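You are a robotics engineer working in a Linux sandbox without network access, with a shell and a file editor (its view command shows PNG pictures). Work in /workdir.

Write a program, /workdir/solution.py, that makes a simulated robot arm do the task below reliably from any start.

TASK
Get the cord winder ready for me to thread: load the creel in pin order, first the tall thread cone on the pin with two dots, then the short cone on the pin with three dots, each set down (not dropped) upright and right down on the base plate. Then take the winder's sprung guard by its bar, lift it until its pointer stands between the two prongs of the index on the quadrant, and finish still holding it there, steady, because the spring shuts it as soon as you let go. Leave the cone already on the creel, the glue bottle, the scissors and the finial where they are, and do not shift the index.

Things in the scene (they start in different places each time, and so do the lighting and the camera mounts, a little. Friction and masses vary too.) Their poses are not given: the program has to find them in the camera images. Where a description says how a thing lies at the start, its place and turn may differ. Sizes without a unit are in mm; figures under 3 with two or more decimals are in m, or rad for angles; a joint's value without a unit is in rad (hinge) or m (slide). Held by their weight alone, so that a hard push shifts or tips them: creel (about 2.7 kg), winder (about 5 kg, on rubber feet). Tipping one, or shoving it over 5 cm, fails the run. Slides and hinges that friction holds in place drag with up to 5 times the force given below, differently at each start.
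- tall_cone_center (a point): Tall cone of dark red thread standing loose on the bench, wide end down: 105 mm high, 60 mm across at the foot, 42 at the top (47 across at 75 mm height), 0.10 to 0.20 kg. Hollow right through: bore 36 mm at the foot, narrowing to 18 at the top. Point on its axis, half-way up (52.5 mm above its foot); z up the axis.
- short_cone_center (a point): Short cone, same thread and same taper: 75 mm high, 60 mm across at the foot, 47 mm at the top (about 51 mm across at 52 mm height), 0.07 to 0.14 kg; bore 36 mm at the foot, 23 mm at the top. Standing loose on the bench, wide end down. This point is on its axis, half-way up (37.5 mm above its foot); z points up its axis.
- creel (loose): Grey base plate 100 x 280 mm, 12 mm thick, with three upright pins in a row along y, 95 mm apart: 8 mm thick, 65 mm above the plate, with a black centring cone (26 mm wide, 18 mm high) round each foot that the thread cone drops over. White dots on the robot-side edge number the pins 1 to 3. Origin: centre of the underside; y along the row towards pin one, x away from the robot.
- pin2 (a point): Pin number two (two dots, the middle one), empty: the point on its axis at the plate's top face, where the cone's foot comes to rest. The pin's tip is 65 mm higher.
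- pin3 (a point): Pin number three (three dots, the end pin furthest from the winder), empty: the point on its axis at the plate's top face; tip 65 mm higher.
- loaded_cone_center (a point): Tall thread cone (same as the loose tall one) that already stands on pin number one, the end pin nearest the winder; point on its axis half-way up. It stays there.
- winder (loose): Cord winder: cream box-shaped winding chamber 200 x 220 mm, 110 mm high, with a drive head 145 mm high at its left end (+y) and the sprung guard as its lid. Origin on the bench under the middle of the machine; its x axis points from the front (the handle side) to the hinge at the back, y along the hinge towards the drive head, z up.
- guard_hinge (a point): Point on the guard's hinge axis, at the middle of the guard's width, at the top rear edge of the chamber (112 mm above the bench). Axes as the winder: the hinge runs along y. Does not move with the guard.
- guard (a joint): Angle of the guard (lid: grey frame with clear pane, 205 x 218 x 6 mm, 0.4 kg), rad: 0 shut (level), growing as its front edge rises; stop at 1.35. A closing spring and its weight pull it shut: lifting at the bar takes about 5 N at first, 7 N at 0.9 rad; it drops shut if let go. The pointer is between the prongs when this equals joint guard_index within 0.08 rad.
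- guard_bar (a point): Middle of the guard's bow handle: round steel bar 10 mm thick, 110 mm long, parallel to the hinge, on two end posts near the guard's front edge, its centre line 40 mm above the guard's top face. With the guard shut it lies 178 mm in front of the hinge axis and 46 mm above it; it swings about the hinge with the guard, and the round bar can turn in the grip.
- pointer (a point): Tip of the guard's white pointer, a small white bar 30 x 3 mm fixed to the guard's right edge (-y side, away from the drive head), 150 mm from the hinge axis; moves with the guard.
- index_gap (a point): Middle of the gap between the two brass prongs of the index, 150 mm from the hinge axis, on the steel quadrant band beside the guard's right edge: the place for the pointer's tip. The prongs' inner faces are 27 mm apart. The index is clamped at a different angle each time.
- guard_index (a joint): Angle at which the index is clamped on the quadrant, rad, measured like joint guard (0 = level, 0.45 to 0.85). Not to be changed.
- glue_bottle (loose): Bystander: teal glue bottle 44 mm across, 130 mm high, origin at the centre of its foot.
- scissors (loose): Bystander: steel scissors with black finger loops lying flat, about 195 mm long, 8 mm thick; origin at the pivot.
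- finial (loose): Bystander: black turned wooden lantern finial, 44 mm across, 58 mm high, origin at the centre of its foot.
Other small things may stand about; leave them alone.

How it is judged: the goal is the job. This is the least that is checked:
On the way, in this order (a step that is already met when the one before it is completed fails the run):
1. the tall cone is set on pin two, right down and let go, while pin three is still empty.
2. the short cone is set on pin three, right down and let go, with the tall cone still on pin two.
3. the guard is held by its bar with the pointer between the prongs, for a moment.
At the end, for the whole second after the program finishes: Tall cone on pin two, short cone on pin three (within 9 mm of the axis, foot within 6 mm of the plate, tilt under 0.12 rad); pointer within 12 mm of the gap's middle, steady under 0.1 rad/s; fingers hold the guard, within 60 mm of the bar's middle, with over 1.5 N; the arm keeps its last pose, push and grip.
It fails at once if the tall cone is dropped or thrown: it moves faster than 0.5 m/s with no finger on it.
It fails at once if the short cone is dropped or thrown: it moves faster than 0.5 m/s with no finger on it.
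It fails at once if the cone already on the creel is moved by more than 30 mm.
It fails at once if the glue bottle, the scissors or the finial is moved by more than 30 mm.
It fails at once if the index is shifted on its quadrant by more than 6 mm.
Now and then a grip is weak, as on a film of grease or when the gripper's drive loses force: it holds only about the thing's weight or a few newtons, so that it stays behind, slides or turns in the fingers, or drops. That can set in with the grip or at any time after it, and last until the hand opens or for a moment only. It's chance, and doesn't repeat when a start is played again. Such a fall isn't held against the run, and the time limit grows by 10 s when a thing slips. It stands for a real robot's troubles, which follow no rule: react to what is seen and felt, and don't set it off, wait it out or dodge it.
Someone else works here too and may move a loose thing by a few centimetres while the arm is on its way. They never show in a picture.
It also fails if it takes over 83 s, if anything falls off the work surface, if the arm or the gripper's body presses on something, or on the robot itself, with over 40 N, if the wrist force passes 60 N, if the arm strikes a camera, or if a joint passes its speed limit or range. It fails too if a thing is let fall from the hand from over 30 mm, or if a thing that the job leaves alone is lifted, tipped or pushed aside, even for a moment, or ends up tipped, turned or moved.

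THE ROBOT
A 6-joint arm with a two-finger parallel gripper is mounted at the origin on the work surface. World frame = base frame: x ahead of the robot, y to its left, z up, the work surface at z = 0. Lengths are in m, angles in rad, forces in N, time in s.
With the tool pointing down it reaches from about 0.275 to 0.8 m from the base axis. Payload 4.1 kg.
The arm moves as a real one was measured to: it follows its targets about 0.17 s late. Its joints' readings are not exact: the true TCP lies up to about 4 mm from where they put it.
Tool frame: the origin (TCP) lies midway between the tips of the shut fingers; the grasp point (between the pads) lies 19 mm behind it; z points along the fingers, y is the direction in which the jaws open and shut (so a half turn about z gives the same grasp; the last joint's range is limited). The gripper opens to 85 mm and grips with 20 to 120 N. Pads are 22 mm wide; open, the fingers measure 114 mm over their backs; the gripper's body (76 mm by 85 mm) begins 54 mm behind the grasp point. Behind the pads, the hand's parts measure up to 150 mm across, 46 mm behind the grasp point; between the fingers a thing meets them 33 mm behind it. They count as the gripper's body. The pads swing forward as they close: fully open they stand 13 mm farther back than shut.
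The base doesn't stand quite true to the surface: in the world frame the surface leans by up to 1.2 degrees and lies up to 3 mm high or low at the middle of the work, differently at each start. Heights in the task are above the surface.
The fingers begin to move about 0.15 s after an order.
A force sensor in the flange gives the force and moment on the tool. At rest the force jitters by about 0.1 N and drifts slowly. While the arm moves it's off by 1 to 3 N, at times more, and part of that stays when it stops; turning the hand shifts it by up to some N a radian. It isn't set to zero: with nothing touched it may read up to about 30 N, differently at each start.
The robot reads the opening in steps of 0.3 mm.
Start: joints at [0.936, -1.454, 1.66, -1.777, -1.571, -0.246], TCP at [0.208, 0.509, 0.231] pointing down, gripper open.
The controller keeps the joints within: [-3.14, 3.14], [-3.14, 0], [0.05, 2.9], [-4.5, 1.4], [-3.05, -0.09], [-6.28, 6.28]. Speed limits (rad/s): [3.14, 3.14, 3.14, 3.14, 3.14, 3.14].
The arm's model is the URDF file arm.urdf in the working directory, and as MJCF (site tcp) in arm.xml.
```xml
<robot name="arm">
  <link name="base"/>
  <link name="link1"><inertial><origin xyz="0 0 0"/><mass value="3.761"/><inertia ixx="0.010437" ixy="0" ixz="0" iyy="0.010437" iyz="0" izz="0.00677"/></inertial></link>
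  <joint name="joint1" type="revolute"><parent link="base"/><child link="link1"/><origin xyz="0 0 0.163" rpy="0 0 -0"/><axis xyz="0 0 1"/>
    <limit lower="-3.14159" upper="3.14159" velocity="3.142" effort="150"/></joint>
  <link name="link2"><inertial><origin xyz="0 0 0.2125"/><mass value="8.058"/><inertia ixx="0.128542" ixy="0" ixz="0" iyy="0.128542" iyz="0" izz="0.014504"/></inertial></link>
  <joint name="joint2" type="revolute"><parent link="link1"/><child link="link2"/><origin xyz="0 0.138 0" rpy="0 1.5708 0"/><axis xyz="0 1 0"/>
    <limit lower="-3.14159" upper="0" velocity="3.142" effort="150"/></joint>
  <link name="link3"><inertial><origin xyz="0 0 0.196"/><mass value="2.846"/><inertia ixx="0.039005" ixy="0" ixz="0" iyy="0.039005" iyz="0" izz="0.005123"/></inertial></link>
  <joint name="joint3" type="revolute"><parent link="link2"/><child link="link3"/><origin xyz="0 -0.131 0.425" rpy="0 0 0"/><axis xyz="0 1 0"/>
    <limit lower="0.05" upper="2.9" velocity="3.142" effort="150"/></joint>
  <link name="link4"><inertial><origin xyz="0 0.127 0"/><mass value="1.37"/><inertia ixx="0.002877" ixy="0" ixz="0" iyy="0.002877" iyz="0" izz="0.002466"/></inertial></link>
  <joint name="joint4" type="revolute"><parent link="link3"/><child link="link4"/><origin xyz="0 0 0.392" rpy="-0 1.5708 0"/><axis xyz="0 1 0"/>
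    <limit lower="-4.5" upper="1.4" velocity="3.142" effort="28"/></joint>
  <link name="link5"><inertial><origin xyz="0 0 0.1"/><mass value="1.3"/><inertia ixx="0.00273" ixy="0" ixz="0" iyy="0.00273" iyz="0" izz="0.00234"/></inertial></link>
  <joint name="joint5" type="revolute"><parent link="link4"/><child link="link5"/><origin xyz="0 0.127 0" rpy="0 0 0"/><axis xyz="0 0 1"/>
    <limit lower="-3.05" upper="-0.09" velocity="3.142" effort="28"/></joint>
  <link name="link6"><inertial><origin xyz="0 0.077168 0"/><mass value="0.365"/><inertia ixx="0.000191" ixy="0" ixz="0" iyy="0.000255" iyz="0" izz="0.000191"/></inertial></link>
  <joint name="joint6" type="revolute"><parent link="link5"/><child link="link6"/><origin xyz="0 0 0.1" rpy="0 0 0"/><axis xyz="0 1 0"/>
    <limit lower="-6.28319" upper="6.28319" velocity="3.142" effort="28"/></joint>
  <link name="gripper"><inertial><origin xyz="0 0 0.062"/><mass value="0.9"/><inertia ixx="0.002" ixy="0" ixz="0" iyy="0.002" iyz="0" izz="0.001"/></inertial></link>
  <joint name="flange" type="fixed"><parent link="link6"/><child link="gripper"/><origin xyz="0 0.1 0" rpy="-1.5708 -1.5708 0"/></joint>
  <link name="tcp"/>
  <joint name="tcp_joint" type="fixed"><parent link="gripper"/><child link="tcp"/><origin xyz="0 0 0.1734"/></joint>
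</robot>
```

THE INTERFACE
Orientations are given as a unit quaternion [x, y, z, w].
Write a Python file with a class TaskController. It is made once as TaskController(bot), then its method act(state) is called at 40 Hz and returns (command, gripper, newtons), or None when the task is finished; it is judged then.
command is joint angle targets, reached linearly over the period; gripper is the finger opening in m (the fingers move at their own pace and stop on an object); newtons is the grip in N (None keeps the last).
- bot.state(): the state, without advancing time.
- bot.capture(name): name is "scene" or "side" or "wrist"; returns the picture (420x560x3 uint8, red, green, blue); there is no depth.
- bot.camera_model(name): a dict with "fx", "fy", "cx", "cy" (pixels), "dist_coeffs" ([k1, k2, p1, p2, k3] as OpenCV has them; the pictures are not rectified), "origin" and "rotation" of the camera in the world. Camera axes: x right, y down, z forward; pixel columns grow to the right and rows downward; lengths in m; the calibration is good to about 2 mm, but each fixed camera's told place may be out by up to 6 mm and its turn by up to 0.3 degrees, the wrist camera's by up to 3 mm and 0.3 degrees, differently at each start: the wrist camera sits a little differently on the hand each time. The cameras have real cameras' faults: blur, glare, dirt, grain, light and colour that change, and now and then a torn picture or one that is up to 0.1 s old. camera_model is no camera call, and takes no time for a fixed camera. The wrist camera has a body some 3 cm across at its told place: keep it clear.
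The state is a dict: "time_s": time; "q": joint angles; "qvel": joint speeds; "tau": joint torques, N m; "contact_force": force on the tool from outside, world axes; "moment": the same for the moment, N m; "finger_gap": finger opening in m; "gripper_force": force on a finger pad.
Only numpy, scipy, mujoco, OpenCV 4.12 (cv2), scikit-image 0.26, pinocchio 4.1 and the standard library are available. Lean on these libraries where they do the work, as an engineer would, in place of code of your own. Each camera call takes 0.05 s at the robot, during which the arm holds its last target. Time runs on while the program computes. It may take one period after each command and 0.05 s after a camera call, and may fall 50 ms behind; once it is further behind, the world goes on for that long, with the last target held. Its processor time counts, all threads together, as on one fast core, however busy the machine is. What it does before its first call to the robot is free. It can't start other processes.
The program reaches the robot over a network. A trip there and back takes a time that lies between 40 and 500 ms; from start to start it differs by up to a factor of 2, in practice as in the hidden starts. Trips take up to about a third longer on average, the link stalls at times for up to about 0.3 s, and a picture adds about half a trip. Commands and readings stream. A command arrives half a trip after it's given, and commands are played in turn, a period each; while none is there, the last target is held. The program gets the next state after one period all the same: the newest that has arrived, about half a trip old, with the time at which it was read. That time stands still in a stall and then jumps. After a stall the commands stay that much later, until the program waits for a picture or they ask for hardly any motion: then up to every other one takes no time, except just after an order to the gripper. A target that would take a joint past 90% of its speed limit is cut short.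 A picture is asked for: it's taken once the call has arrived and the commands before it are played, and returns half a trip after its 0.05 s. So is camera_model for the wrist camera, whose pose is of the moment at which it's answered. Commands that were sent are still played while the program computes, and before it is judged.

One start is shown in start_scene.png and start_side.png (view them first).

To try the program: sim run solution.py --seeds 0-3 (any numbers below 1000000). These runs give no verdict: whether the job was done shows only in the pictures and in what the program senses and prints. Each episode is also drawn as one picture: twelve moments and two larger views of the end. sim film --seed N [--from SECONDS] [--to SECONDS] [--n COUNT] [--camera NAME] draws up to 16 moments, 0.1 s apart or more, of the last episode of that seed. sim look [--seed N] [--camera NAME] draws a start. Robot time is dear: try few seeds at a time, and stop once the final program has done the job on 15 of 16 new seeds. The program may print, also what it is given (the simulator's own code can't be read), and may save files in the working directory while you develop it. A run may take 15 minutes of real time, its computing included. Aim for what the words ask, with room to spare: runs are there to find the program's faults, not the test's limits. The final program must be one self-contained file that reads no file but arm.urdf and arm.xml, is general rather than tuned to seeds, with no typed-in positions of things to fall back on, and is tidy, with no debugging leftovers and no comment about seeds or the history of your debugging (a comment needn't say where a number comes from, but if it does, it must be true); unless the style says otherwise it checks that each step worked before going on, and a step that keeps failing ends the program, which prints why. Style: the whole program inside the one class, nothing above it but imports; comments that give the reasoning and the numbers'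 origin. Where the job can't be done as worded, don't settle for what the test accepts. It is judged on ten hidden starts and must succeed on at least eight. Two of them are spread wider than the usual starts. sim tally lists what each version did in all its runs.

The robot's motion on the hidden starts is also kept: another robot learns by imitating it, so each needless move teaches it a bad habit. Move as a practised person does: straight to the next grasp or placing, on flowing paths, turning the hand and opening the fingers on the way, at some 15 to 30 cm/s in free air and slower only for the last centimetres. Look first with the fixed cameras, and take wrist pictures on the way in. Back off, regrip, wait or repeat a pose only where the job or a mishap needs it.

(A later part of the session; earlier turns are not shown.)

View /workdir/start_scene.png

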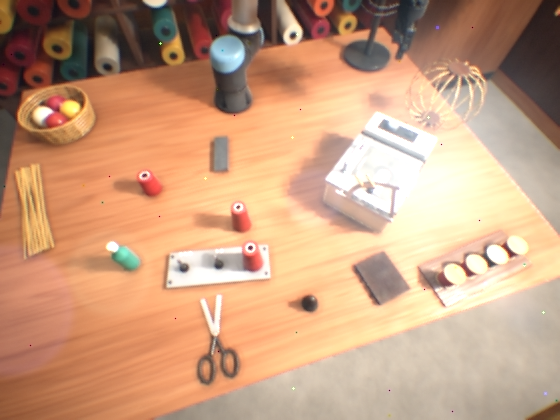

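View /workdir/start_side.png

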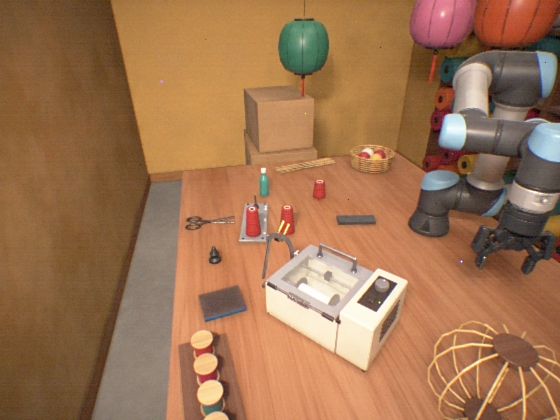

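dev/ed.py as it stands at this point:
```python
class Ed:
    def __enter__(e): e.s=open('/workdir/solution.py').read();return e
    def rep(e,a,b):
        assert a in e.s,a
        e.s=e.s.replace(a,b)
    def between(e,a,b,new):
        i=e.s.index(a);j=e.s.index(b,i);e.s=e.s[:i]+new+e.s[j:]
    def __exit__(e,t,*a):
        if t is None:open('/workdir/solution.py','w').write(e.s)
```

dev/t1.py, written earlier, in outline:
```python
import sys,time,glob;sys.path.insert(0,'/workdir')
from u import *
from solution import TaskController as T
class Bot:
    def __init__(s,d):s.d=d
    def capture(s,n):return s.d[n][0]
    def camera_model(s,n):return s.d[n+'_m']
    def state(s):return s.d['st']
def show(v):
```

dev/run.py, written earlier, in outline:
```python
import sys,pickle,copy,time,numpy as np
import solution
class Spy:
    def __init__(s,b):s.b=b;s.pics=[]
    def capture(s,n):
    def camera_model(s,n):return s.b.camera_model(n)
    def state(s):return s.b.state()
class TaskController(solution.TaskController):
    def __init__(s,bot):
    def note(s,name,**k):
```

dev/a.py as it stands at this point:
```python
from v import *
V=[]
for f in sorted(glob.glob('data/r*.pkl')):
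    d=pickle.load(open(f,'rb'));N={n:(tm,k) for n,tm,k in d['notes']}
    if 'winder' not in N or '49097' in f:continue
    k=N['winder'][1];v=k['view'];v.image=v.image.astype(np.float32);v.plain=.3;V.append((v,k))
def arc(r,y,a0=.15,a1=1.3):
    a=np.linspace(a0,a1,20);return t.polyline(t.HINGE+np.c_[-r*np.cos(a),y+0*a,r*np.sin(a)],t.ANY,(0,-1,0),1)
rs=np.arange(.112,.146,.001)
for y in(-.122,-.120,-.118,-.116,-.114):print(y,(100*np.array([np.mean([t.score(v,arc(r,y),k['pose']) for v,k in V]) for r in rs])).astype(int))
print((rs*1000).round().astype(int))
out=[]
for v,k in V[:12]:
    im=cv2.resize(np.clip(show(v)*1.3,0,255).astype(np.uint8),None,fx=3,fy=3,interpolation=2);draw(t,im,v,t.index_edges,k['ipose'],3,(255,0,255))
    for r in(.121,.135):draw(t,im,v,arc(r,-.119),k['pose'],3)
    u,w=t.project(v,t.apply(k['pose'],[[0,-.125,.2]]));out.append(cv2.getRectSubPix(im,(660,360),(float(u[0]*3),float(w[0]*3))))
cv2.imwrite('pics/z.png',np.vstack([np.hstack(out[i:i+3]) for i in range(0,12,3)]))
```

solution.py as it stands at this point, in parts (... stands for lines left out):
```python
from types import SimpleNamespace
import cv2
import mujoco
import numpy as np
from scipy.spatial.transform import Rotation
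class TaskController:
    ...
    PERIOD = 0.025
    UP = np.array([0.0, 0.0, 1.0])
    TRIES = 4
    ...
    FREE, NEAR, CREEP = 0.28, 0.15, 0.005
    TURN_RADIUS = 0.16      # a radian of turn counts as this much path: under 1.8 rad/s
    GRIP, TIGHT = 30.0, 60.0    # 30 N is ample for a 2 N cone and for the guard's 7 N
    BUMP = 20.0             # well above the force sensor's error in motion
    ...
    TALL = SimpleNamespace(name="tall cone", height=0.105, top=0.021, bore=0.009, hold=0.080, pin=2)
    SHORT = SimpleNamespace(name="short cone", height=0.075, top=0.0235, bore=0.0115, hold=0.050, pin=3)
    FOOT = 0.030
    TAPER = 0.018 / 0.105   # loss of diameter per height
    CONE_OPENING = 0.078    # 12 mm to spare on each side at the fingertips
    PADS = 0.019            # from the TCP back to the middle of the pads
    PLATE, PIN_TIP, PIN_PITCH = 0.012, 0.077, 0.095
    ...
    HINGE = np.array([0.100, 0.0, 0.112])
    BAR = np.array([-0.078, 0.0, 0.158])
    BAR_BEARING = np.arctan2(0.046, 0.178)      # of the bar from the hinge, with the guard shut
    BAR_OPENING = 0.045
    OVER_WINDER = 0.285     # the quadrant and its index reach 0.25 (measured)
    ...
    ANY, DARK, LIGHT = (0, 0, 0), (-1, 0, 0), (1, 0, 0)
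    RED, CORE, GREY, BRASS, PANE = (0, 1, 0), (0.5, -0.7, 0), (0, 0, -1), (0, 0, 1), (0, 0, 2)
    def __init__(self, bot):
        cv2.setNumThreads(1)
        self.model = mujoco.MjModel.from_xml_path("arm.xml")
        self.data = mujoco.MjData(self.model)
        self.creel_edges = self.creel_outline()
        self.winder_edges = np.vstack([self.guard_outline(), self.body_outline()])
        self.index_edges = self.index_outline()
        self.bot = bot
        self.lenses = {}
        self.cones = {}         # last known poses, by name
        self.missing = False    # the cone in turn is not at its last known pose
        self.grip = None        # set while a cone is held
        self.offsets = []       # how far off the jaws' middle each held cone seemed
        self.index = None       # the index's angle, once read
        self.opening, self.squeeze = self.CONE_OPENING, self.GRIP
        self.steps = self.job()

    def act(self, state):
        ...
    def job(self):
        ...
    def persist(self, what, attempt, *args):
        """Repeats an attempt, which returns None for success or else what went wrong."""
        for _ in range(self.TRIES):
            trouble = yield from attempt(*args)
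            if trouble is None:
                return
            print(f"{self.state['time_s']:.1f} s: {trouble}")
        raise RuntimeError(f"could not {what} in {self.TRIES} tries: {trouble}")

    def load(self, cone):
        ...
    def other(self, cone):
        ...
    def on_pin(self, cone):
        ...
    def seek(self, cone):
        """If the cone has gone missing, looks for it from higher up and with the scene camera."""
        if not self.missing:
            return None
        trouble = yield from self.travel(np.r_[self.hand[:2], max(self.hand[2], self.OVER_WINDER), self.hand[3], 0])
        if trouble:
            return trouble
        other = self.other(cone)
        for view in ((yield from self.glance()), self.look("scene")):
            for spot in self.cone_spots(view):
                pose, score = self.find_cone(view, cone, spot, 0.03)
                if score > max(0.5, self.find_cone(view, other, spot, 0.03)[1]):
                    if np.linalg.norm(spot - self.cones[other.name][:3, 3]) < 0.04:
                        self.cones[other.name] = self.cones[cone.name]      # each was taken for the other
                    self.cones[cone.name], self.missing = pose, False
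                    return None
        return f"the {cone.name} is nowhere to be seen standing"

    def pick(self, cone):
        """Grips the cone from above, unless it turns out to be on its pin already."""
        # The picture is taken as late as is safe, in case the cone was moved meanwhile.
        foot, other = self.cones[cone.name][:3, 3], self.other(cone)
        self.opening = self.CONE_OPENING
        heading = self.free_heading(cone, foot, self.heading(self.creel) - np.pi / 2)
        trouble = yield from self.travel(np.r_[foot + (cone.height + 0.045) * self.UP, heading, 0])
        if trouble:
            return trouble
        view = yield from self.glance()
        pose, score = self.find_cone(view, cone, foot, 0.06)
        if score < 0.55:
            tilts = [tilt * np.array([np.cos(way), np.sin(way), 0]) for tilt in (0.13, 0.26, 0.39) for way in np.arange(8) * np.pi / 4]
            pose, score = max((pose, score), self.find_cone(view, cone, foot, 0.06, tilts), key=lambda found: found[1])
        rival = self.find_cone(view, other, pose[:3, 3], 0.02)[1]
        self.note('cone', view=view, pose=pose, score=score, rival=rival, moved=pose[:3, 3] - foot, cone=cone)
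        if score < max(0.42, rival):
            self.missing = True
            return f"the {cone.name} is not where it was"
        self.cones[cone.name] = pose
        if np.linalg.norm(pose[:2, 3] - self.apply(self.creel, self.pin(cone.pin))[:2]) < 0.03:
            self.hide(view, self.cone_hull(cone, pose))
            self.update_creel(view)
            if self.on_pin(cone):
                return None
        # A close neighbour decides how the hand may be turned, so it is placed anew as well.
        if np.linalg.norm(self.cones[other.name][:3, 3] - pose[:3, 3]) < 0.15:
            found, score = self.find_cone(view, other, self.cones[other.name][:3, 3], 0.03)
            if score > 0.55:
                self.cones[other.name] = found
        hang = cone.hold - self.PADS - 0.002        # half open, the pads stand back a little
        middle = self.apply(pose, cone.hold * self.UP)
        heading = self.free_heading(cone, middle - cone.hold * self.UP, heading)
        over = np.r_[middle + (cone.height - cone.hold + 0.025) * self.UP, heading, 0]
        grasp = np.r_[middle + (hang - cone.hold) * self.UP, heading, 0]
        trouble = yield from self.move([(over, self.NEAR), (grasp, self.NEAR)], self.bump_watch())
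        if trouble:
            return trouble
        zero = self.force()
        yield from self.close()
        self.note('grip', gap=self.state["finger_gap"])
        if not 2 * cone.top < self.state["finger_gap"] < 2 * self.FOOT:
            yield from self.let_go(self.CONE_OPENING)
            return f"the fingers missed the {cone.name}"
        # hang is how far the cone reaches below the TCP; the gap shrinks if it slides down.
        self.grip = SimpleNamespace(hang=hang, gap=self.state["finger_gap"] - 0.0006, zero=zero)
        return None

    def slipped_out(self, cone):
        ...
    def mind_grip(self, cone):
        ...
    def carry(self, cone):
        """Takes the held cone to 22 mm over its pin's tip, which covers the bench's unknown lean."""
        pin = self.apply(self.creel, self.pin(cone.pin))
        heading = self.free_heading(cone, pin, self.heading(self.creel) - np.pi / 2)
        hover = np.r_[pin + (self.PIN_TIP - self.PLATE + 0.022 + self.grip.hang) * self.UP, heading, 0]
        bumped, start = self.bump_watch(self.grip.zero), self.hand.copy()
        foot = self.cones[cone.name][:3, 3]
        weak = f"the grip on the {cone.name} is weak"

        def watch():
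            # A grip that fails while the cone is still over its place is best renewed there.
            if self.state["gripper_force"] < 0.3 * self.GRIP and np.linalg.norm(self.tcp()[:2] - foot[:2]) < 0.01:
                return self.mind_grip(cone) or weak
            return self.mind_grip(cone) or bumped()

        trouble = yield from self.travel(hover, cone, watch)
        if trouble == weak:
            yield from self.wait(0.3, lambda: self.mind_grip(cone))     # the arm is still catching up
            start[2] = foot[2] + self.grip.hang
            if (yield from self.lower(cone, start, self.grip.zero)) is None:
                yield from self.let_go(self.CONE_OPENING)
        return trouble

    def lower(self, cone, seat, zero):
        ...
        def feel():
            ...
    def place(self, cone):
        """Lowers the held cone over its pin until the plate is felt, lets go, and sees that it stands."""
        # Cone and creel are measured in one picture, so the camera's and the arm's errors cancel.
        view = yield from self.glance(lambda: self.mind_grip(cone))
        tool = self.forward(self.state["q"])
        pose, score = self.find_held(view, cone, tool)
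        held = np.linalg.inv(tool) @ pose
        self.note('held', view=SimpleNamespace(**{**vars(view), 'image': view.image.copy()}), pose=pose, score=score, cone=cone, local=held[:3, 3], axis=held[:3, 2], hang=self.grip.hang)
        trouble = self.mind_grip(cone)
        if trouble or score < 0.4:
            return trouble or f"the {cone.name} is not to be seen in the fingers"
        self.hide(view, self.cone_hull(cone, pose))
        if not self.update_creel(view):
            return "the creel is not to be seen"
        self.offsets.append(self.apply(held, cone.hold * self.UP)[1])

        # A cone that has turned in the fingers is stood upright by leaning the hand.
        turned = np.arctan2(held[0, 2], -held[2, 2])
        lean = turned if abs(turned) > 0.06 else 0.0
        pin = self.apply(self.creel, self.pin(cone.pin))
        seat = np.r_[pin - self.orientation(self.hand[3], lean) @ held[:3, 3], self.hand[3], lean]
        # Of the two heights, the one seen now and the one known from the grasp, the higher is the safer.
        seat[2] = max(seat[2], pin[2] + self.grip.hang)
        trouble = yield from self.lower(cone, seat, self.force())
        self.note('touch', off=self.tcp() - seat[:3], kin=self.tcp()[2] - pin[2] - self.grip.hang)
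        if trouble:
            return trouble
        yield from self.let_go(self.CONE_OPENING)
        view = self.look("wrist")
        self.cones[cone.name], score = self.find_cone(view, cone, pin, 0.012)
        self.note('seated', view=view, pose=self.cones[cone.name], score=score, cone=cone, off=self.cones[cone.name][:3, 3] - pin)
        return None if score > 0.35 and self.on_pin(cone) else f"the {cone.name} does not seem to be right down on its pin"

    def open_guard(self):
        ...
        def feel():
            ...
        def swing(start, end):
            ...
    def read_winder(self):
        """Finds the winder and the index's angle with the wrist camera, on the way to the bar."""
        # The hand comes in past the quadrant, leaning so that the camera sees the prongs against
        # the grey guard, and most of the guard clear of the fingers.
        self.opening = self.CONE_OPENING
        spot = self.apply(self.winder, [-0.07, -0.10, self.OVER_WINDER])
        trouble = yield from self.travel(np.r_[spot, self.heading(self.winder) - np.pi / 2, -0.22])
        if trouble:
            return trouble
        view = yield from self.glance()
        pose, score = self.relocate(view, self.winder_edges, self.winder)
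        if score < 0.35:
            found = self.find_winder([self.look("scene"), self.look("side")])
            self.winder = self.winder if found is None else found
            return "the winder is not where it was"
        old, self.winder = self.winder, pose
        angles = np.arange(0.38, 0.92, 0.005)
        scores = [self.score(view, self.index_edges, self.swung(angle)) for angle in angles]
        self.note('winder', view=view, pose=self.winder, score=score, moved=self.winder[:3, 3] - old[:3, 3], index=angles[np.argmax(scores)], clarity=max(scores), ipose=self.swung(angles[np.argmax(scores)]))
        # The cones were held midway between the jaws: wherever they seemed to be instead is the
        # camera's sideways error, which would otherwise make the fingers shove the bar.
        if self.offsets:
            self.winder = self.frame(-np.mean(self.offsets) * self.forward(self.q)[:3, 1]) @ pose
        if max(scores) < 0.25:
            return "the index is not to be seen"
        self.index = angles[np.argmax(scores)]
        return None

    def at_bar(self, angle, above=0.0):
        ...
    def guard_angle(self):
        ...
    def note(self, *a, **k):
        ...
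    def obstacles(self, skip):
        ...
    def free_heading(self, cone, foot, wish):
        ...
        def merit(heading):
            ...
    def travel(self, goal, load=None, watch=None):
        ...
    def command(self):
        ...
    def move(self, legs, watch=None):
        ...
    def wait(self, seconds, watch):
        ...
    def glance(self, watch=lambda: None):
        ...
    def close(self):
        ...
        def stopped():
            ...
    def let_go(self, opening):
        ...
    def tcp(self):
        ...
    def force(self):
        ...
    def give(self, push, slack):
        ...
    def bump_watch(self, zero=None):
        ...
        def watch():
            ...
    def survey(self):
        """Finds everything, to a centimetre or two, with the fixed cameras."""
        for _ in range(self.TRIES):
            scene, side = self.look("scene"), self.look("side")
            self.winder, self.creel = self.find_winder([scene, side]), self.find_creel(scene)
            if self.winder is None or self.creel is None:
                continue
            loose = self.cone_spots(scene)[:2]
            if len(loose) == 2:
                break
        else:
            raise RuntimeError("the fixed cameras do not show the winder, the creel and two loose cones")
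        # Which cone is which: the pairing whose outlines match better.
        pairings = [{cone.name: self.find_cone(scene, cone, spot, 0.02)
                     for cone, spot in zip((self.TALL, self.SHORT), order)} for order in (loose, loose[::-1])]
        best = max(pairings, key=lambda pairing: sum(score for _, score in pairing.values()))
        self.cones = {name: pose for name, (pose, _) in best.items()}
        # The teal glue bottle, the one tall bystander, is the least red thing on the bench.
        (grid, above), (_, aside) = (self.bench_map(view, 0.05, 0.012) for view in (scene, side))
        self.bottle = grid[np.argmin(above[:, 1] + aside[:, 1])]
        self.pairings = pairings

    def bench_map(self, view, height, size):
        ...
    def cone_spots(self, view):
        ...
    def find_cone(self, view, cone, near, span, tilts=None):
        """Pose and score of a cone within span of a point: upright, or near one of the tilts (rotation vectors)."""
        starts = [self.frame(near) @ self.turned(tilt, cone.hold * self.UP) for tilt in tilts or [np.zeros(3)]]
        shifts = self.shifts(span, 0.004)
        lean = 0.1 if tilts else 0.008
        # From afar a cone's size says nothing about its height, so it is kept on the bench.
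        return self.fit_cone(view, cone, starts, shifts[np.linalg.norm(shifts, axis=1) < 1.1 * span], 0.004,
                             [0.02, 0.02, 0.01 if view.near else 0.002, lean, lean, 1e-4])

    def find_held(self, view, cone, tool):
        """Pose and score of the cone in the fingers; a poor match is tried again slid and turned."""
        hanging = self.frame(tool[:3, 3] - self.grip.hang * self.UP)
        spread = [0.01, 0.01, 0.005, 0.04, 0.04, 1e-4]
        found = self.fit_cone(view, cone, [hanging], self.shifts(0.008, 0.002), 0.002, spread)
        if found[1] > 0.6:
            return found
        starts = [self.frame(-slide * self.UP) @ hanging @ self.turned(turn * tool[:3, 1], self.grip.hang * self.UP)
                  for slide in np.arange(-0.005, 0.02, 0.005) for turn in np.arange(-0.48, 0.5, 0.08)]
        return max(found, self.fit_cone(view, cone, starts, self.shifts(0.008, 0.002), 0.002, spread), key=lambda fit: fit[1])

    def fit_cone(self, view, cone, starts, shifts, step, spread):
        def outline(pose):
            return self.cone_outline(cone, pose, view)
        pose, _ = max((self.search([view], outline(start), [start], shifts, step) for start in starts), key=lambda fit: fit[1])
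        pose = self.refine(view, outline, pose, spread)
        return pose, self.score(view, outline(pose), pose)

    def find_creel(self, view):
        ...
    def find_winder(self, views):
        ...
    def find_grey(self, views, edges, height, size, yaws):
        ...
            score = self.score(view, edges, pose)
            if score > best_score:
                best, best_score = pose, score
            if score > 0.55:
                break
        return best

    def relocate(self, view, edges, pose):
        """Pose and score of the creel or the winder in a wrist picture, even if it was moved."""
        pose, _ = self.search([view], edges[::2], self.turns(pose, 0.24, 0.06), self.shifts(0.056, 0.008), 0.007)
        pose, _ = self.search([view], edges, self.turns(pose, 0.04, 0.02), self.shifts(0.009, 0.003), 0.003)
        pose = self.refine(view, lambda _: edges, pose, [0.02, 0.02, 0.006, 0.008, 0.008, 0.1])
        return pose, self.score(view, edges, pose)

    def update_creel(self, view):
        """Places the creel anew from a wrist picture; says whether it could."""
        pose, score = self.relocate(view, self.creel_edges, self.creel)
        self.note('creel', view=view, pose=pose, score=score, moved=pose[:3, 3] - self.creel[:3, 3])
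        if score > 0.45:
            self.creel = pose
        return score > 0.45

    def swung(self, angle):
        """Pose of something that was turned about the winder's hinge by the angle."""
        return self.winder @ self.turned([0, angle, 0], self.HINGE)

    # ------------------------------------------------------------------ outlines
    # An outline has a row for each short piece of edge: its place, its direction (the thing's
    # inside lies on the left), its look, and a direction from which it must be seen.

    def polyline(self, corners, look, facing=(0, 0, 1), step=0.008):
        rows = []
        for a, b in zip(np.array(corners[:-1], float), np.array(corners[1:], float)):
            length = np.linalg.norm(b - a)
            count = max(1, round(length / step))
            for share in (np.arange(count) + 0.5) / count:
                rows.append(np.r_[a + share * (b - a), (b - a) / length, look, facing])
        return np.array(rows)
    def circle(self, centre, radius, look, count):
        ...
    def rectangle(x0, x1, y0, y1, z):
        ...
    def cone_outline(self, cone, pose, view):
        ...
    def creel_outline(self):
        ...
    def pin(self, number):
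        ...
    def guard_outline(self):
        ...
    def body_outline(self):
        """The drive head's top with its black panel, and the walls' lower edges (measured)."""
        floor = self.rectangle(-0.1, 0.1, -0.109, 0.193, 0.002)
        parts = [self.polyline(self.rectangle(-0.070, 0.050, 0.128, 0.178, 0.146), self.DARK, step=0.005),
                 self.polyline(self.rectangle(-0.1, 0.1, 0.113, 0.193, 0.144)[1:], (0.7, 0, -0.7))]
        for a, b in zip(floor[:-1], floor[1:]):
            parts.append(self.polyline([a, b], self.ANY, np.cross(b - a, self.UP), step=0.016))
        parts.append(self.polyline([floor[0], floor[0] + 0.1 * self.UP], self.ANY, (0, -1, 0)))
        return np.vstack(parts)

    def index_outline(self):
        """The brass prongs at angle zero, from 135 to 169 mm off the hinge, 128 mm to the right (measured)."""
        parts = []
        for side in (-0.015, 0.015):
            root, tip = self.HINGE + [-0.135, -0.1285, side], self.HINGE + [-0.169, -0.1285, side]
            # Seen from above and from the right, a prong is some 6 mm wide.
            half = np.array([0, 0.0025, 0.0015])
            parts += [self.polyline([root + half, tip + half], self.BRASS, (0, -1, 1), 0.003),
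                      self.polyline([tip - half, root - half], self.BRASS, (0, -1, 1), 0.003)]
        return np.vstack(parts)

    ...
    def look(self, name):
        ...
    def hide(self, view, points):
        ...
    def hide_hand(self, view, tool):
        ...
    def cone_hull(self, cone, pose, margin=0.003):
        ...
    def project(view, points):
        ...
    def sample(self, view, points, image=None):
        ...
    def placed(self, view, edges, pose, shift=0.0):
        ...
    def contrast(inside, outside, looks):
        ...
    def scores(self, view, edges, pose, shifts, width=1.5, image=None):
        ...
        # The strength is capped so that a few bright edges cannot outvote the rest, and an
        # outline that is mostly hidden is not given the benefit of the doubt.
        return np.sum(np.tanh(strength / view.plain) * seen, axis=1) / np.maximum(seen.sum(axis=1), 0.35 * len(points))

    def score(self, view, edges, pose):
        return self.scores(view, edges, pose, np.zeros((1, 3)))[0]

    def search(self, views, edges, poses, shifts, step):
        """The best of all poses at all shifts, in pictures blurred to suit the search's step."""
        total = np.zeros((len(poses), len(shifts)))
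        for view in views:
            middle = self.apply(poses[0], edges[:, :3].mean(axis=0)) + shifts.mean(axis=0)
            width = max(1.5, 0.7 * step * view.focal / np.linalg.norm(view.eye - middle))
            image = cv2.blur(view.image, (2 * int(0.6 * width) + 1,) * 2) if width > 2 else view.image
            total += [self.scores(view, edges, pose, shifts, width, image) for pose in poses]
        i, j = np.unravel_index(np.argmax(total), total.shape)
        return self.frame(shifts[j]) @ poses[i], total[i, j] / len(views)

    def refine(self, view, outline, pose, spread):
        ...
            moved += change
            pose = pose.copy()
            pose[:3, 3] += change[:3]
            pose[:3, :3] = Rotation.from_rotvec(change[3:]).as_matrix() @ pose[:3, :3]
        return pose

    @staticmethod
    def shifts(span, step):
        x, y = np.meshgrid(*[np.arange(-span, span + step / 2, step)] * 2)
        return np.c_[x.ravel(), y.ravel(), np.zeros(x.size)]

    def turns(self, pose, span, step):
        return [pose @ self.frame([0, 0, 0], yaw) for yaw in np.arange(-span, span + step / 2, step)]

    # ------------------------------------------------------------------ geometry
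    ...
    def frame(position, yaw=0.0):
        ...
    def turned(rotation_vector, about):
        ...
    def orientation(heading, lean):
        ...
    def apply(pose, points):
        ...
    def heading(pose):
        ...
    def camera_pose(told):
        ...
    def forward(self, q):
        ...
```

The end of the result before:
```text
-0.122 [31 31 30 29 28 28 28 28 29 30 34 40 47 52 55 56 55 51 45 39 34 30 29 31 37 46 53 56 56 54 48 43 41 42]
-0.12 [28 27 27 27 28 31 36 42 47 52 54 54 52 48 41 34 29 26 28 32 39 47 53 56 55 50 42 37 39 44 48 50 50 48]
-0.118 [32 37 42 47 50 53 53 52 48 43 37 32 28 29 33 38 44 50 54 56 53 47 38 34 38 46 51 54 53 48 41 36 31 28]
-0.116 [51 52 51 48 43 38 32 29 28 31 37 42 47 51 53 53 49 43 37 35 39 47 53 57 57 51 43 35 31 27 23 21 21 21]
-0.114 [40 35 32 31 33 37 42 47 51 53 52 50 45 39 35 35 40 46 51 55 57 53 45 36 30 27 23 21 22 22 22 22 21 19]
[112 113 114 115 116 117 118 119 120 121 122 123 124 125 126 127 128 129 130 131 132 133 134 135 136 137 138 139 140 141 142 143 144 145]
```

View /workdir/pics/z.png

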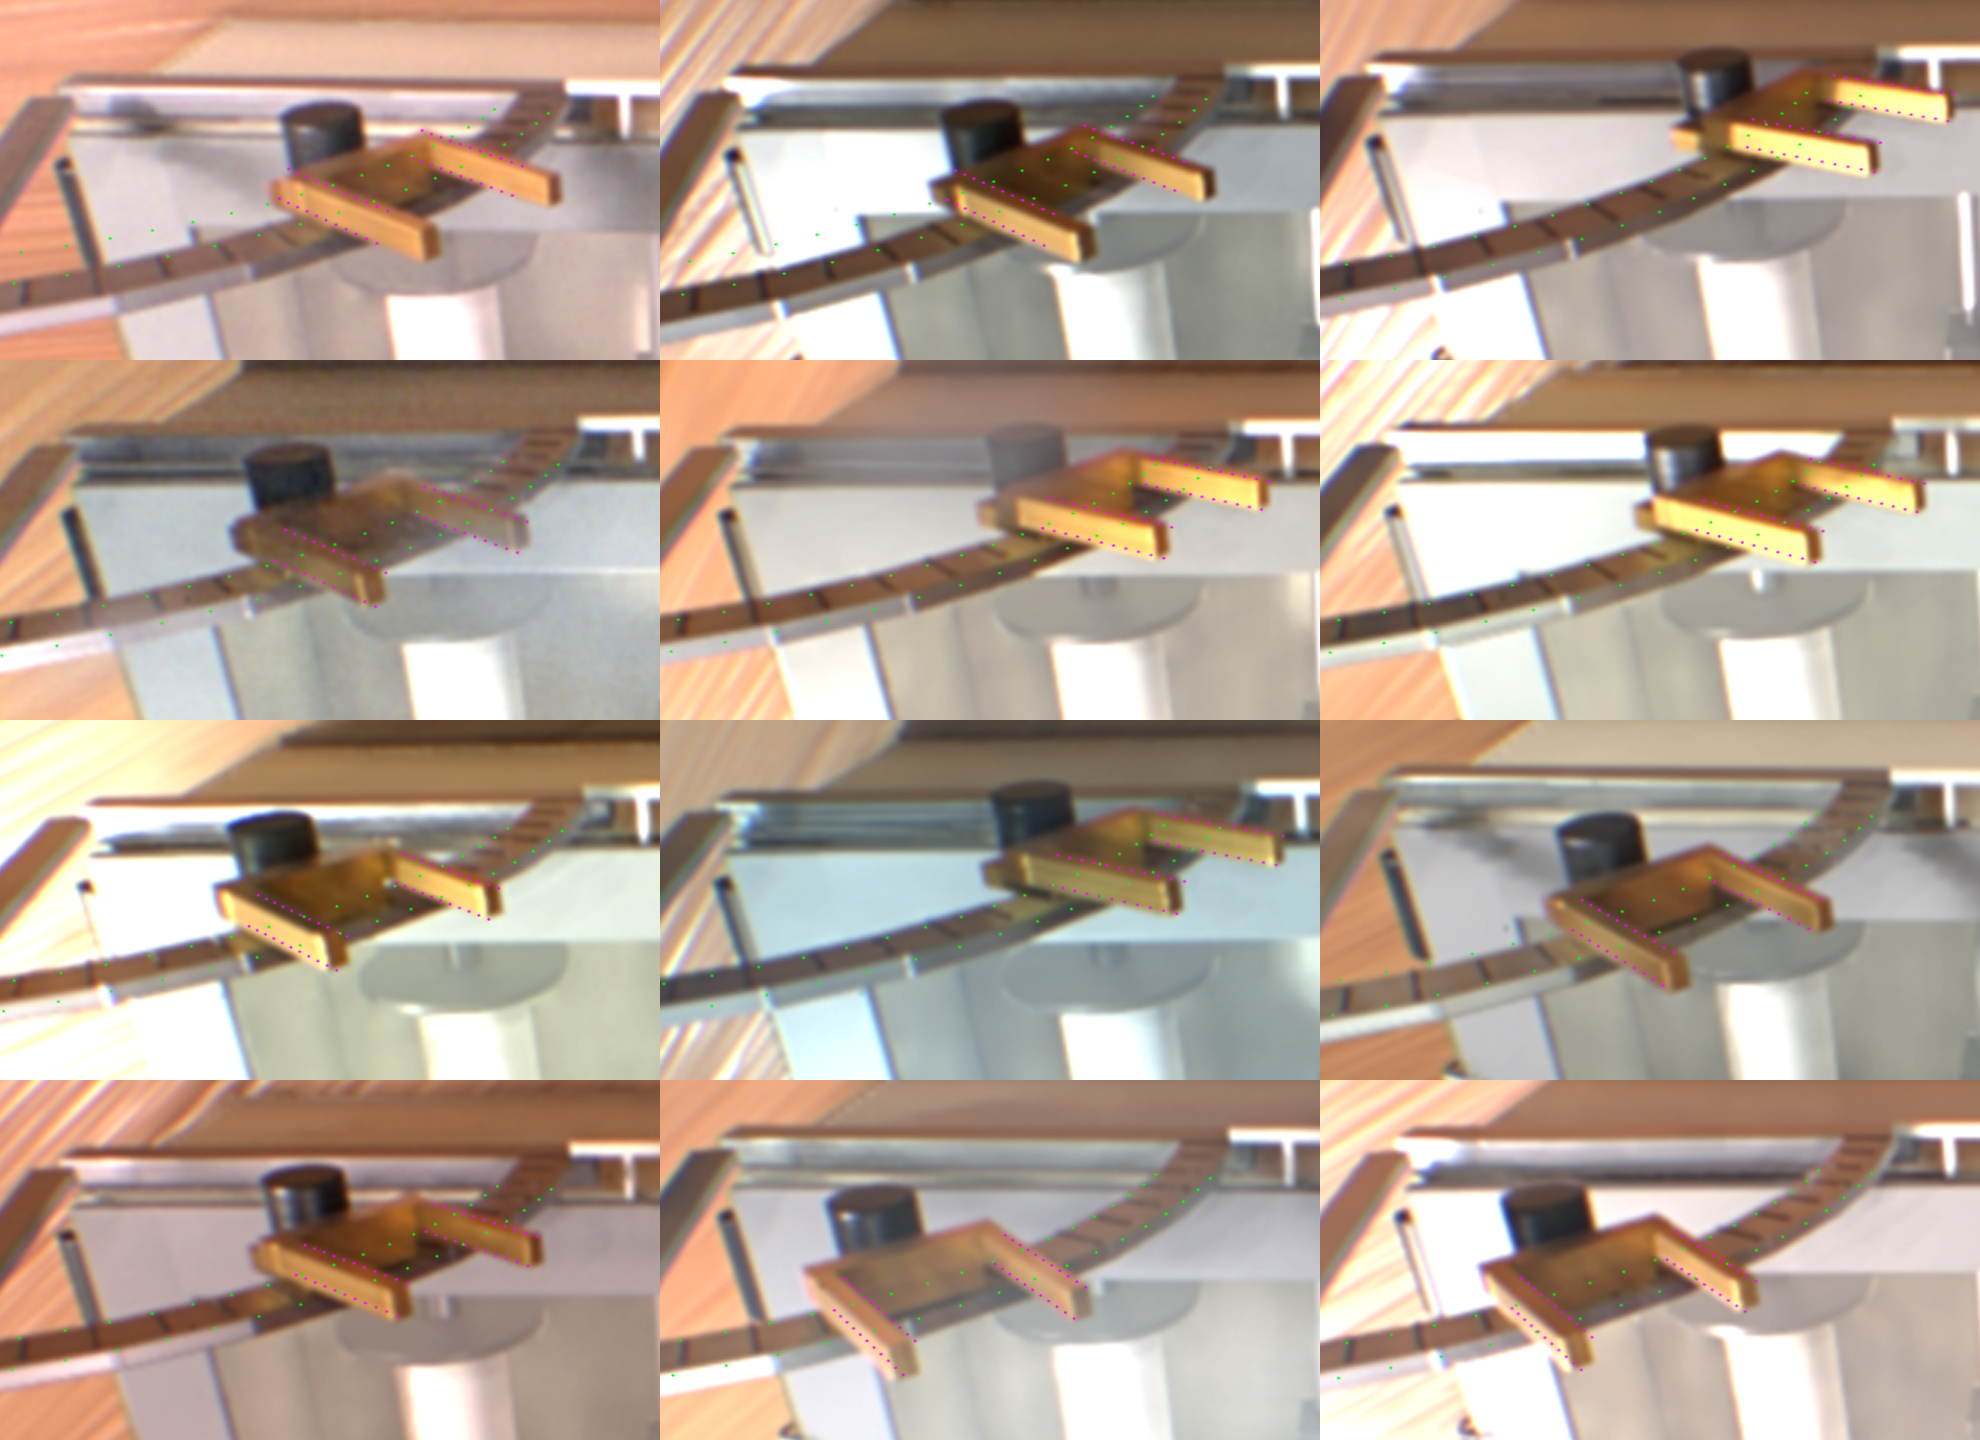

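```bash
cd /workdir; cat > dev/e6.py <<'E'
from ed import Ed
with Ed() as e:
    e.between("    def relocate(","    def update_creel(",'''    def relocate(self, view, edges, pose):
        """Pose and score of the creel or the winder in a wrist picture, even if it was moved."""
        # The search stops well short of the pins' pitch, at which the creel looks much the same again.
        pose, _ = self.search([view], edges[::2], self.turns(pose, 0.24, 0.06), self.shifts(0.056, 0.008), 0.007, reluctance=3.0)
        # The bench's lean leaves the height open by over a centimetre. Sliding the outline along
        # the line of sight keeps its place in the picture; the start that ends best is taken.
        sight = view.eye - self.apply(pose, edges[:, :3].mean(axis=0))
        fits = []
        for height in np.arange(-0.015, 0.016, 0.005):
            start = self.frame(sight * height / sight[2]) @ pose
            start, _ = self.search([view], edges[::2], self.turns(start, 0.04, 0.02), self.shifts(0.008, 0.002), 0.002)
            start = self.refine(view, lambda _: edges, start, [0.02, 0.02, 0.006, 0.008, 0.008, 0.1])
            fits.append((start, self.score(view, edges, start)))
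        best, _ = max(fits, key=lambda fit: fit[1])
        best = self.refine(view, lambda _: edges, best, [0.02, 0.02, 0.006, 0.008, 0.008, 0.1])
        return best, self.score(view, edges, best)

''')
    e.rep('''    def search(self, views, edges, poses, shifts, step):
        """The best of all poses at all shifts, in pictures blurred to suit the search's step."""
        total = np.zeros((len(poses), len(shifts)))
''','''    def search(self, views, edges, poses, shifts, step, reluctance=0.0):
        """The best of all poses at all shifts, in pictures blurred to suit the search's step.

        reluctance is the score that a shift costs, per metre.
        """
        total = np.tile(-reluctance * np.linalg.norm(shifts, axis=1), (len(poses), 1))
''')
    e.rep('''        return np.c_[x.ravel(), y.ravel(), np.zeros(x.size)]
''','''        return np.dstack([x, y, np.zeros_like(x)])[np.hypot(x, y) < 1.15 * span]
''')
    e.rep('''    def shifts(span, step):
''','''    def shifts(span, step):
        """Level shifts on a grid within a disc."""
''')
    e.rep("        shifts = self.shifts(span, 0.004)\n","")
    e.rep("shifts[np.linalg.norm(shifts, axis=1) < 1.1 * span], 0.004,","self.shifts(span, 0.004), 0.004,")
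    e.rep('''self.ANY, (0, -1, 0)))
        return np.vstack(parts)
''','''self.ANY, (0, -1, 0)))
        # The quadrant's band, inner and outer edge, ties the pose down just where the index is.
        angles = np.linspace(0.1, 1.35, 30)
        for radius, y in ((0.122, -0.120), (0.1355, -0.116)):
            arc = np.c_[-radius * np.cos(angles), np.full_like(angles, y), radius * np.sin(angles)]
            parts.append(self.polyline(self.HINGE + arc, self.ANY, (0, -1, 0)))
        return np.vstack(parts)
''')
    e.rep("The drive head's top with its black panel, and the walls' lower edges (measured).","The drive head's top with its black panel, the walls' edges and the quadrant (measured).")
    e.between("    def index_outline(","    # -----",'''    def index_outline(self, W=0.0035, TIP=0.169, Y=-0.1285):
        """The two brass prongs at angle zero, as seen from above and from the right (measured)."""
        parts, half = [], np.array([0, W, 0.0015])
        for side in (-0.015, 0.015):
            root, tip = self.HINGE + [-0.140, Y, side], self.HINGE + [-TIP, Y, side]
            for corners, step in (([root + half, tip + half], 0.003), ([tip + half, tip - half], 0.0012), ([tip - half, root - half], 0.003)):
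                parts.append(self.polyline(corners, self.BRASS, (0, -1, 1), step))
        return np.vstack(parts)

''')
E
python dev/e6.py
cat > dev/a.py <<'E'
from t1 import *
V=[]
for f in sorted(glob.glob('data/r*.pkl')):
    d=pickle.load(open(f,'rb'));N={n:(tm,k) for n,tm,k in d['notes']}
    if 'winder' not in N or '49097' in f:continue
    tm,k=N['winder'];p=min([p for p in d['pics'] if p[0]=='wrist'],key=lambda p:abs(p[2]['time_s']-tm))
    t=T(Bot({'wrist':[p[1]],'st':p[2]}));t.wrist_model=d['ms']['wrist'];t.mount=d['mount'];v=t.look('wrist')
    t0=time.process_time();t.winder,s=t.relocate(v,t.winder_edges,k['pose']);dt=time.process_time()-t0
    A=np.arange(.38,.92,.005);S=[t.score(v,t.index_edges,t.swung(a)) for a in A];i=A[np.argmax(S)]
    print(f,f"{dt:.2f}s score {s:.2f} index {k['index']:.3f}->{i:.3f} {max(S):.2f}",((t.apply(t.winder,t.BAR)-t.apply(k['pose'],t.BAR))@t.winder[:3,:3]*1000).round(1),'push',N['bar'][1]['push'].round(0)[0],Rot.from_matrix(t.winder[:3,:3]).as_euler('xyz')[:2])
    V.append((t,v,i))
    k['pose']=t.winder;k['index']=i;k['ipose']=t.swung(i);pickle.dump(d,open(f,'wb'))
for kw in [dict(W=w) for w in(.0025,.003,.0035,.004,.0045)]+[dict(TIP=w) for w in(.167,.168,.169,.17,.171)]+[dict(Y=w) for w in(-.130,-.129,-.128,-.127,-.126)]:
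    e=t.index_outline(**kw);r=[]
    for t,v,i in V:
        v.plain=.4;A=i+np.arange(-.05,.05,.004);S=[t.score(v,e,t.swung(a)) for a in A];r.append((max(S),A[np.argmax(S)]-i))
    print(kw,np.mean(r,0))
E
OMP_NUM_THREADS=1 python dev/a.py
```

```text
data/r00694.pkl 0.11s score 0.78 index 0.695->0.635 0.91 [-0.1  3.2  0.8] push -14.0 [-0.0078  0.0054]
data/r10480.pkl 0.11s score 0.82 index 0.685->0.635 0.93 [0.1 3.2 1. ] push -15.0 [-0.0124  0.0035]
data/r11234.pkl 0.11s score 0.85 index 0.445->0.450 0.96 [ 0.1 -0.5  0.8] push 1.0 [-0.0067 -0.0176]
data/r23054.pkl 0.12s score 0.71 index 0.695->0.695 0.71 [ 0.1 -0.1 -0.1] push 8.0 [0.0173 0.0069]
data/r32039.pkl 0.11s score 0.81 index 0.535->0.545 0.92 [ 0.1 -0.  -0.5] push -6.0 [0.0175 0.0039]
data/r32141.pkl 0.12s score 0.83 index 0.545->0.550 0.93 [ 0.1  0.1 -0.1] push 3.0 [0.0122 0.0098]
data/r34646.pkl 0.12s score 0.83 index 0.730->0.730 0.57 [ 0.1  0.  -0.4] push 5.0 [0.0139 0.0042]
data/r36712.pkl 0.11s score 0.80 index 0.525->0.535 0.92 [-0.  -0.  -0.5] push -3.0 [ 0.0102 -0.0135]
data/r38056.pkl 0.12s score 0.73 index 0.730->0.715 0.80 [-0.   0.6  0.5] push -9.0 [-0.0132  0.004 ]
data/r54727.pkl 0.12s score 0.80 index 0.670->0.670 0.90 [-0.   0.1  0. ] push 6.0 [ 0.0161 -0.0066]
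data/r55617.pkl 0.13s score 0.76 index 0.830->0.830 0.73 [ 0.  -0.   0.2] push -5.0 [0.004  0.0135]
data/r61660.pkl 0.11s score 0.82 index 0.810->0.810 0.70 [ 0.2 -0.  -0.3] push -5.0 [0.0096 0.0106]
data/r69449.pkl 0.11s score 0.76 index 0.565->0.560 0.91 [ 0.1 -0.   0.4] push 8.0 [0.011  0.0151]
data/r71780.pkl 0.12s score 0.81 index 0.500->0.505 0.94 [-0.1  0.2 -0.2] push -14.0 [-0.008  -0.0076]
data/r71792.pkl 0.11s score 0.83 index 0.865->0.835 0.74 [0.  3.3 0.5] push -3.0 [-0.0066  0.004 ]
data/r76035.pkl 0.11s score 0.79 index 0.460->0.470 0.93 [-0.1  0.1 -0.5] push -12.0 [-0.0044 -0.0093]
data/r76632.pkl 0.12s score 0.80 index 0.600->0.600 0.90 [ 0.1 -0.1  0.3] push -2.0 [0.0059 0.0106]
data/r78449.pkl 0.12s score 0.79 index 0.590->0.585 0.78 [-0.2  0.6 -0. ] push -8.0 [ 0.01   -0.0157]
data/r80784.pkl 0.12s score 0.83 index 0.510->0.515 0.91 [-0.1  0.  -0.2] push -12.0 [ 0.0059 -0.0091]
data/r84914.pkl 0.11s score 0.81 index 0.450->0.460 0.89 [ 0.1 -0.1  0.2] push -1.0 [-0.0055  0.008 ]
{'W': 0.0025} [ 0.5753 -0.0018]
{'W': 0.003} [ 0.6101 -0.0008]
{'W': 0.0035} [0.5821 0.    ]
{'W': 0.004} [0.5049 0.0002]
{'W': 0.0045} [0.3978 0.0008]
{'TIP': 0.167} [ 0.5212 -0.0054]
{'TIP': 0.168} [ 0.5733 -0.0034]
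{'TIP': 0.169} [0.5821 0.    ]
{'TIP': 0.17} [0.5545 0.0026]
{'TIP': 0.171} [0.4981 0.0044]
{'Y': -0.13} [0.4737 0.0118]
{'Y': -0.129} [0.5698 0.0022]
{'Y': -0.128} [ 0.5623 -0.003 ]
{'Y': -0.127} [ 0.463  -0.0124]
{'Y': -0.126} [ 0.3929 -0.0246]
```

```bash
cd /workdir; cat > dev/e7.py <<'E'
from ed import Ed
with Ed() as e:
    e.rep("def index_outline(self, W=0.0035, TIP=0.169, Y=-0.1285):","def index_outline(self):")
    e.rep("[0, W, 0.0015]","[0, 0.003, 0.0015]");e.rep("[-0.140, Y, side]","[-0.140, -0.1285, side]");e.rep("[-TIP, Y, side]","[-0.169, -0.1285, side]")
E
python dev/e7.py; OMP_NUM_THREADS=1 python dev/t3.py | grep -E "creel|index|winder|cone"; OMP_NUM_THREADS=1 python dev/t2.py | grep -E "FAIL|'"
```

```text
('cone', 'clean') 40 xy90 0.2 z90 0.4 score min 0.77 med 0.87 margin 0.14 bad []
('cone', 'glare') 40 xy90 0.7 z90 1.3 score min 0.53 med 0.63 margin 0.08 bad []
('cone', 'noise') 40 xy90 1.6 z90 2.7 score min 0.52 med 0.62 margin -0.06 bad [[6.05, 9.02, 0.45], [100.26, 2.73, 0.67]]
('cone', 'over') 40 xy90 0.7 z90 2.2 score min 0.59 med 0.85 margin -0.05 bad [[4.47, 14.47, 0.22]]
('cone', 'veil') 40 xy90 0.8 z90 1.1 score min 0.49 med 0.60 margin 0.05 bad []
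('creel', 'clean') 40 xy90 0.1 z90 0.3 score min 0.75 med 0.94 margin 0.00 bad [[95.46, 0.6, 0.77]]
('creel', 'glare') 40 xy90 7.8 z90 1.5 score min 0.42 med 0.66 margin 0.00 bad [[4.01, 3.79, 0.47], [7.11, 10.76, 0.18], [101.68, 2.23, 0.8], [95.69, 1.42, 0.55], [15.22, 0.79, 0.31], [14.32, 0.9, 0.39]]
('creel', 'noise') 40 xy90 0.4 z90 1.1 score min 0.42 med 0.68 margin 0.00 bad [[14.24, 1.5, 0.39]]
('creel', 'over') 40 xy90 0.7 z90 1.2 score min 0.51 med 0.71 margin 0.00 bad [[58.04, 2.01, 0.63]]
('creel', 'veil') 40 xy90 0.5 z90 1.2 score min 0.36 med 0.62 margin 0.00 bad [[88.57, 1.4, 0.61], [13.39, 0.07, 0.49]]
('index', 'clean') 20 xy90 0.5 z90 0.0 score min 0.60 med 0.92 margin 0.00 bad []
('index', 'glare') 20 xy90 5.5 z90 0.0 score min 0.40 med 0.78 margin 0.00 bad [[50.0, 0.0, 0.23]]
('index', 'noise') 20 xy90 5.0 z90 0.0 score min 0.47 med 0.70 margin 0.00 bad []
('index', 'over') 20 xy90 15.0 z90 0.0 score min 0.30 med 0.77 margin 0.00 bad [[35.0, 0.0, 0.82]]
('index', 'veil') 20 xy90 5.0 z90 0.0 score min 0.41 med 0.67 margin 0.00 bad []
('winder', 'clean') 20 xy90 0.1 z90 0.1 score min 0.71 med 0.80 margin 0.00 bad []
('winder', 'glare') 20 xy90 0.4 z90 1.0 score min 0.58 med 0.69 margin 0.00 bad [[46.35, 4.37, 0.26]]
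('winder', 'noise') 20 xy90 0.5 z90 0.8 score min 0.55 med 0.64 margin 0.00 bad []
('winder', 'over') 20 xy90 0.7 z90 0.9 score min 0.45 med 0.71 margin 0.00 bad []
('winder', 'veil') 20 xy90 0.3 z90 0.8 score min 0.51 med 0.59 margin 0.00 bad []
s20873 0.46s pl0.15 W0.81 C0.90 cones [0.83 0.66] margin 0.34 third 0.00 [ 0.48  0.26  0.6  -0.17  0.48 -0.19  0.45 -0.37  0.61 -0.4 ] 1.12 -0.09 ['over:BB']
s31572 0.53s pl0.22 W0.42 C0.80 cones [0.36 0.49] margin 0.13 third 0.00 [ 0.5   0.36  0.63 -0.12  0.48 -0.    0.48 -0.2   0.7  -0.42] 1.3 -0.0 ['veil:none', 'noise:none']
s92643 0.48s pl0.14 W0.65 C0.80 cones [0.75 0.74] margin 0.34 third 0.35 [ 0.52  0.2   0.59 -0.29  0.37 -0.22  0.46 -0.11  0.71 -0.45] 0.47 0.03 ['over:S']
```

```bash
cd /workdir; cat > dev/e8.py <<'E'
from ed import Ed
with Ed() as e:
    e.between("    def update_creel(","    def swung(",'''    def update_creel(self, view):
        """Places the creel anew from a wrist picture; says whether it could."""
        def apart(a, b):
            return np.linalg.norm(a[:2, 3] - b[:2, 3])
        pose, score = self.relocate(view, self.creel_edges, self.creel)
        self.note('creel', view=view, pose=pose, score=score, moved=pose[:3, 3] - self.creel[:3, 3])
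        # From close by, one pin can be taken for the next. So if the creel seems to have been
        # moved, the scene camera, which sees all of it, has to agree.
        if score < 0.5 or apart(pose, self.creel) > 0.03:
            rough = self.find_creel(self.look("scene"))
            if rough is not None:
                self.creel = rough
                pose, score = self.relocate(view, self.creel_edges, rough)
        if score < 0.5 or apart(pose, self.creel) > 0.03:
            return False
        self.creel = pose
        return True

''')
    e.rep("[start], shifts, step) for start","[start], shifts, step, reluctance=2.0) for start")
    e.rep("if score < max(0.42, rival):","if score < max(0.42, rival - 0.08):")
    e.rep("if score > max(0.5, self.find_cone","if score > max(0.45, self.find_cone")
    e.rep("        if score < 0.55:\n            tilts","        if score < 0.68:\n            tilts")
    e.rep("            pose, score = max((pose, score), self.find_cone(view, cone, foot, 0.06, tilts), key=lambda found: found[1])\n","""            tilted, better = self.find_cone(view, cone, foot, 0.06, tilts)
            if better > score + 0.05:
                pose, score = tilted, better
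""")
    e.rep("        if found[1] > 0.6:","        if found[1] > 0.68:")
    e.rep("        for _ in range(self.TRIES):\n            trouble = yield from attempt","        for self.failures in range(self.TRIES):\n            trouble = yield from attempt")
    e.rep("        self.missing = False ","        self.failures = 0       # of the present step; they shift the viewpoint, away from any glare\n        self.missing = False ")
    e.rep("+ 0.022 + self.grip.hang) * self.UP, heading, 0]\n","+ 0.022 + self.grip.hang) * self.UP, heading, 0]\n        hover[:3] += self.unseen * np.array([-0.015 * np.cos(heading), -0.015 * np.sin(heading), 0.025])\n")
    e.rep('''            return "the creel is not to be seen"
''','''            self.unseen += 1
            return "the creel is not to be seen"
        self.unseen = 0
''')
    e.rep("for self.failures in","for _ in")
    e.rep("        self.failures = 0       # of the present step; they shift the viewpoint, away from any glare\n","        self.unseen = 0         # vain looks in a row; each shifts the next viewpoint, away from any glare\n")
    e.rep("[-0.07, -0.10, self.OVER_WINDER]","[-0.07 - 0.03 * self.unseen, -0.10 - 0.02 * self.unseen, self.OVER_WINDER]")
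    e.rep('''        pose, score = self.relocate(view, self.winder_edges, self.winder)
        if score < 0.35:
''','''        pose, score = self.relocate(view, self.winder_edges, self.winder)
        self.unseen += 1
        if score < 0.45:
''')
    e.rep("if max(scores) < 0.25:","if max(scores) < 0.3:")
    e.rep("        self.index = angles[np.argmax(scores)]\n","        self.index, self.unseen = angles[np.argmax(scores)], 0\n")
E
python dev/e8.py
mk(){ cat > dev/$1.py <<E
import sys;sys.path.insert(0,'/workdir/dev')
import run,numpy as np
class TaskController(run.TaskController):
    done=set();until=-1;lie=False
    def act(s,st):
        t=st['time_s']
        if s.lie and t<s.until+.9:st={**st,'gripper_force':30.}
        r=super().act(st)
        if r is None:return r
        ng=sum(n[0]=='grip' for n in s.notes);last=s.notes[-1] if s.notes else ('',0)
        def once(k,c,d,w,lie=False):
            if k not in s.done and c:s.done.add(k);s.until=t+d;s.w=w;s.lie=lie;print('INJECT',k,round(t,2))
$2
        return (r[0],s.w,r[2]) if t<s.until else r
E
}
mk inj1 "        once('stay',last[0]=='grip' and ng==1,.55,.056)
        once('stay2',last[0]=='grip' and ng==3,.65,.058,True)
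        once('bar',last[0]=='bar' and t>last[1]+.7,.45,.04)"
mk inj2 "        once('drop',last[0]=='grip' and ng==1 and t>last[1]+.7,.3,.06)"
sim run dev/inj1.py --seeds 21 | grep -vE " (creel|held|lifted|touch) \{"; sim run dev/inj2.py --seeds 24-25 | grep -vE " (creel|held|lifted|touch) \{"
```

```text
seed 21: ran (8.99 s, 0.57 s of it while the program computed)
  peaks (forces smoothed over 0.04 s; joint_speed as a share of its limit): {'wrist_N': 46.97, 'joint_speed': 0.26}
  printed:
    4.93 cone {'score': 0.8676, 'rival': 0.57, 'moved': [8.4, 8.2, 3.0]}
    6.38 grip {'gap': 0.0474}
    INJECT stay 6.38
    7.3 s: the grip on the tall cone is weak
    7.3 s: the hand bumped into something
    7.3 s: the hand bumped into something
    7.3 s: the hand bumped into something
    Stopped: could not load the tall cone in 4 tries: the hand bumped into something
    tag 45095
seed 21 drawn, picture: /workdir/pics/film_69_21.png
1 run
seed 24: ran (35.66 s, 1.43 s of it while the program computed)
  peaks (forces smoothed over 0.04 s; joint_speed as a share of its limit): {'wrist_N': 10.56, 'joint_speed': 0.35}; upsets: ['tall_cone was moved 35 mm at 3.2 s']
  printed:
    4.31 cone {'score': 0.8801, 'rival': 0.6619, 'moved': [-28.2, -13.7, -8.9]}
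    5.93 grip {'gap': 0.0474}
    INJECT drop 6.67
    8.0 s: the tall cone slipped out of the fingers
    8.97 cone {'score': 0.2077, 'rival': 0.2774, 'moved': [-70.8, -25.7, -9.7]}
    9.0 s: the tall cone is not where it was
    12.35 cone {'score': 0.7328, 'rival': 0.5863, 'moved': [2.2, 1.9, -1.0]}
    13.82 grip {'gap': 0.0482}
    19.02 seated {'score': 0.7985, 'off': [-0.8, -1.4, 2.3]}
    21.11 cone {'score': 0.8624, 'rival': 0.5206, 'moved': [2.0, 1.5, -11.7]}
    22.76 grip {'gap': 0.0528}
    27.51 seated {'score': 0.7894, 'off': [-0.8, -0.8, 2.6]}
    29.82 winder {'score': 0.8292, 'moved': [0.7, 2.8, -0.6], 'index': 0.705, 'clarity': 0.8697}
    31.82 bar {'gap': 0.0087, 'push': [-3.7203, 0.691, 2.4648]}
    33.89 guard {'angle': 0.7005, 'index': 0.705, 'push': [-5.1958, -1.9638, -5.6206], 'trim': [-0.0, -0.0, 0.0, 0.0, -0.0], 'gap': 0.0087}
    Both cones are on their pins and the guard is held at the index.
    tag 26781
seed 25: ran (17.66 s, 1.36 s of it while the program computed)
  peaks (forces smoothed over 0.04 s; joint_speed as a share of its limit): {'wrist_N': 6.59, 'joint_speed': 0.44}
  printed:
    4.97 cone {'score': 0.902, 'rival': 0.5397, 'moved': [8.8, 11.8, -0.2]}
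    6.42 grip {'gap': 0.0482}
    INJECT drop 7.12
    8.7 s: the tall cone slipped out of the fingers
    9.95 cone {'score': 0.4244, 'rival': 0.219, 'moved': [-53.4, 6.5, 0.1]}
    12.50 grip {'gap': 0.0}
    13.1 s: the fingers missed the tall cone
    14.27 cone {'score': 0.4093, 'rival': 0.2854, 'moved': [5.5, 2.3, -11.4]}
    14.3 s: the tall cone is not where it was
    15.7 s: the tall cone is nowhere to be seen standing
    Stopped: could not load the tall cone in 4 tries: the tall cone is nowhere to be seen standing
    tag 84666
seed 24 drawn, picture: /workdir/pics/film_71_24.png
seed 25 drawn, picture: /workdir/pics/film_71_25.png
2 run
```

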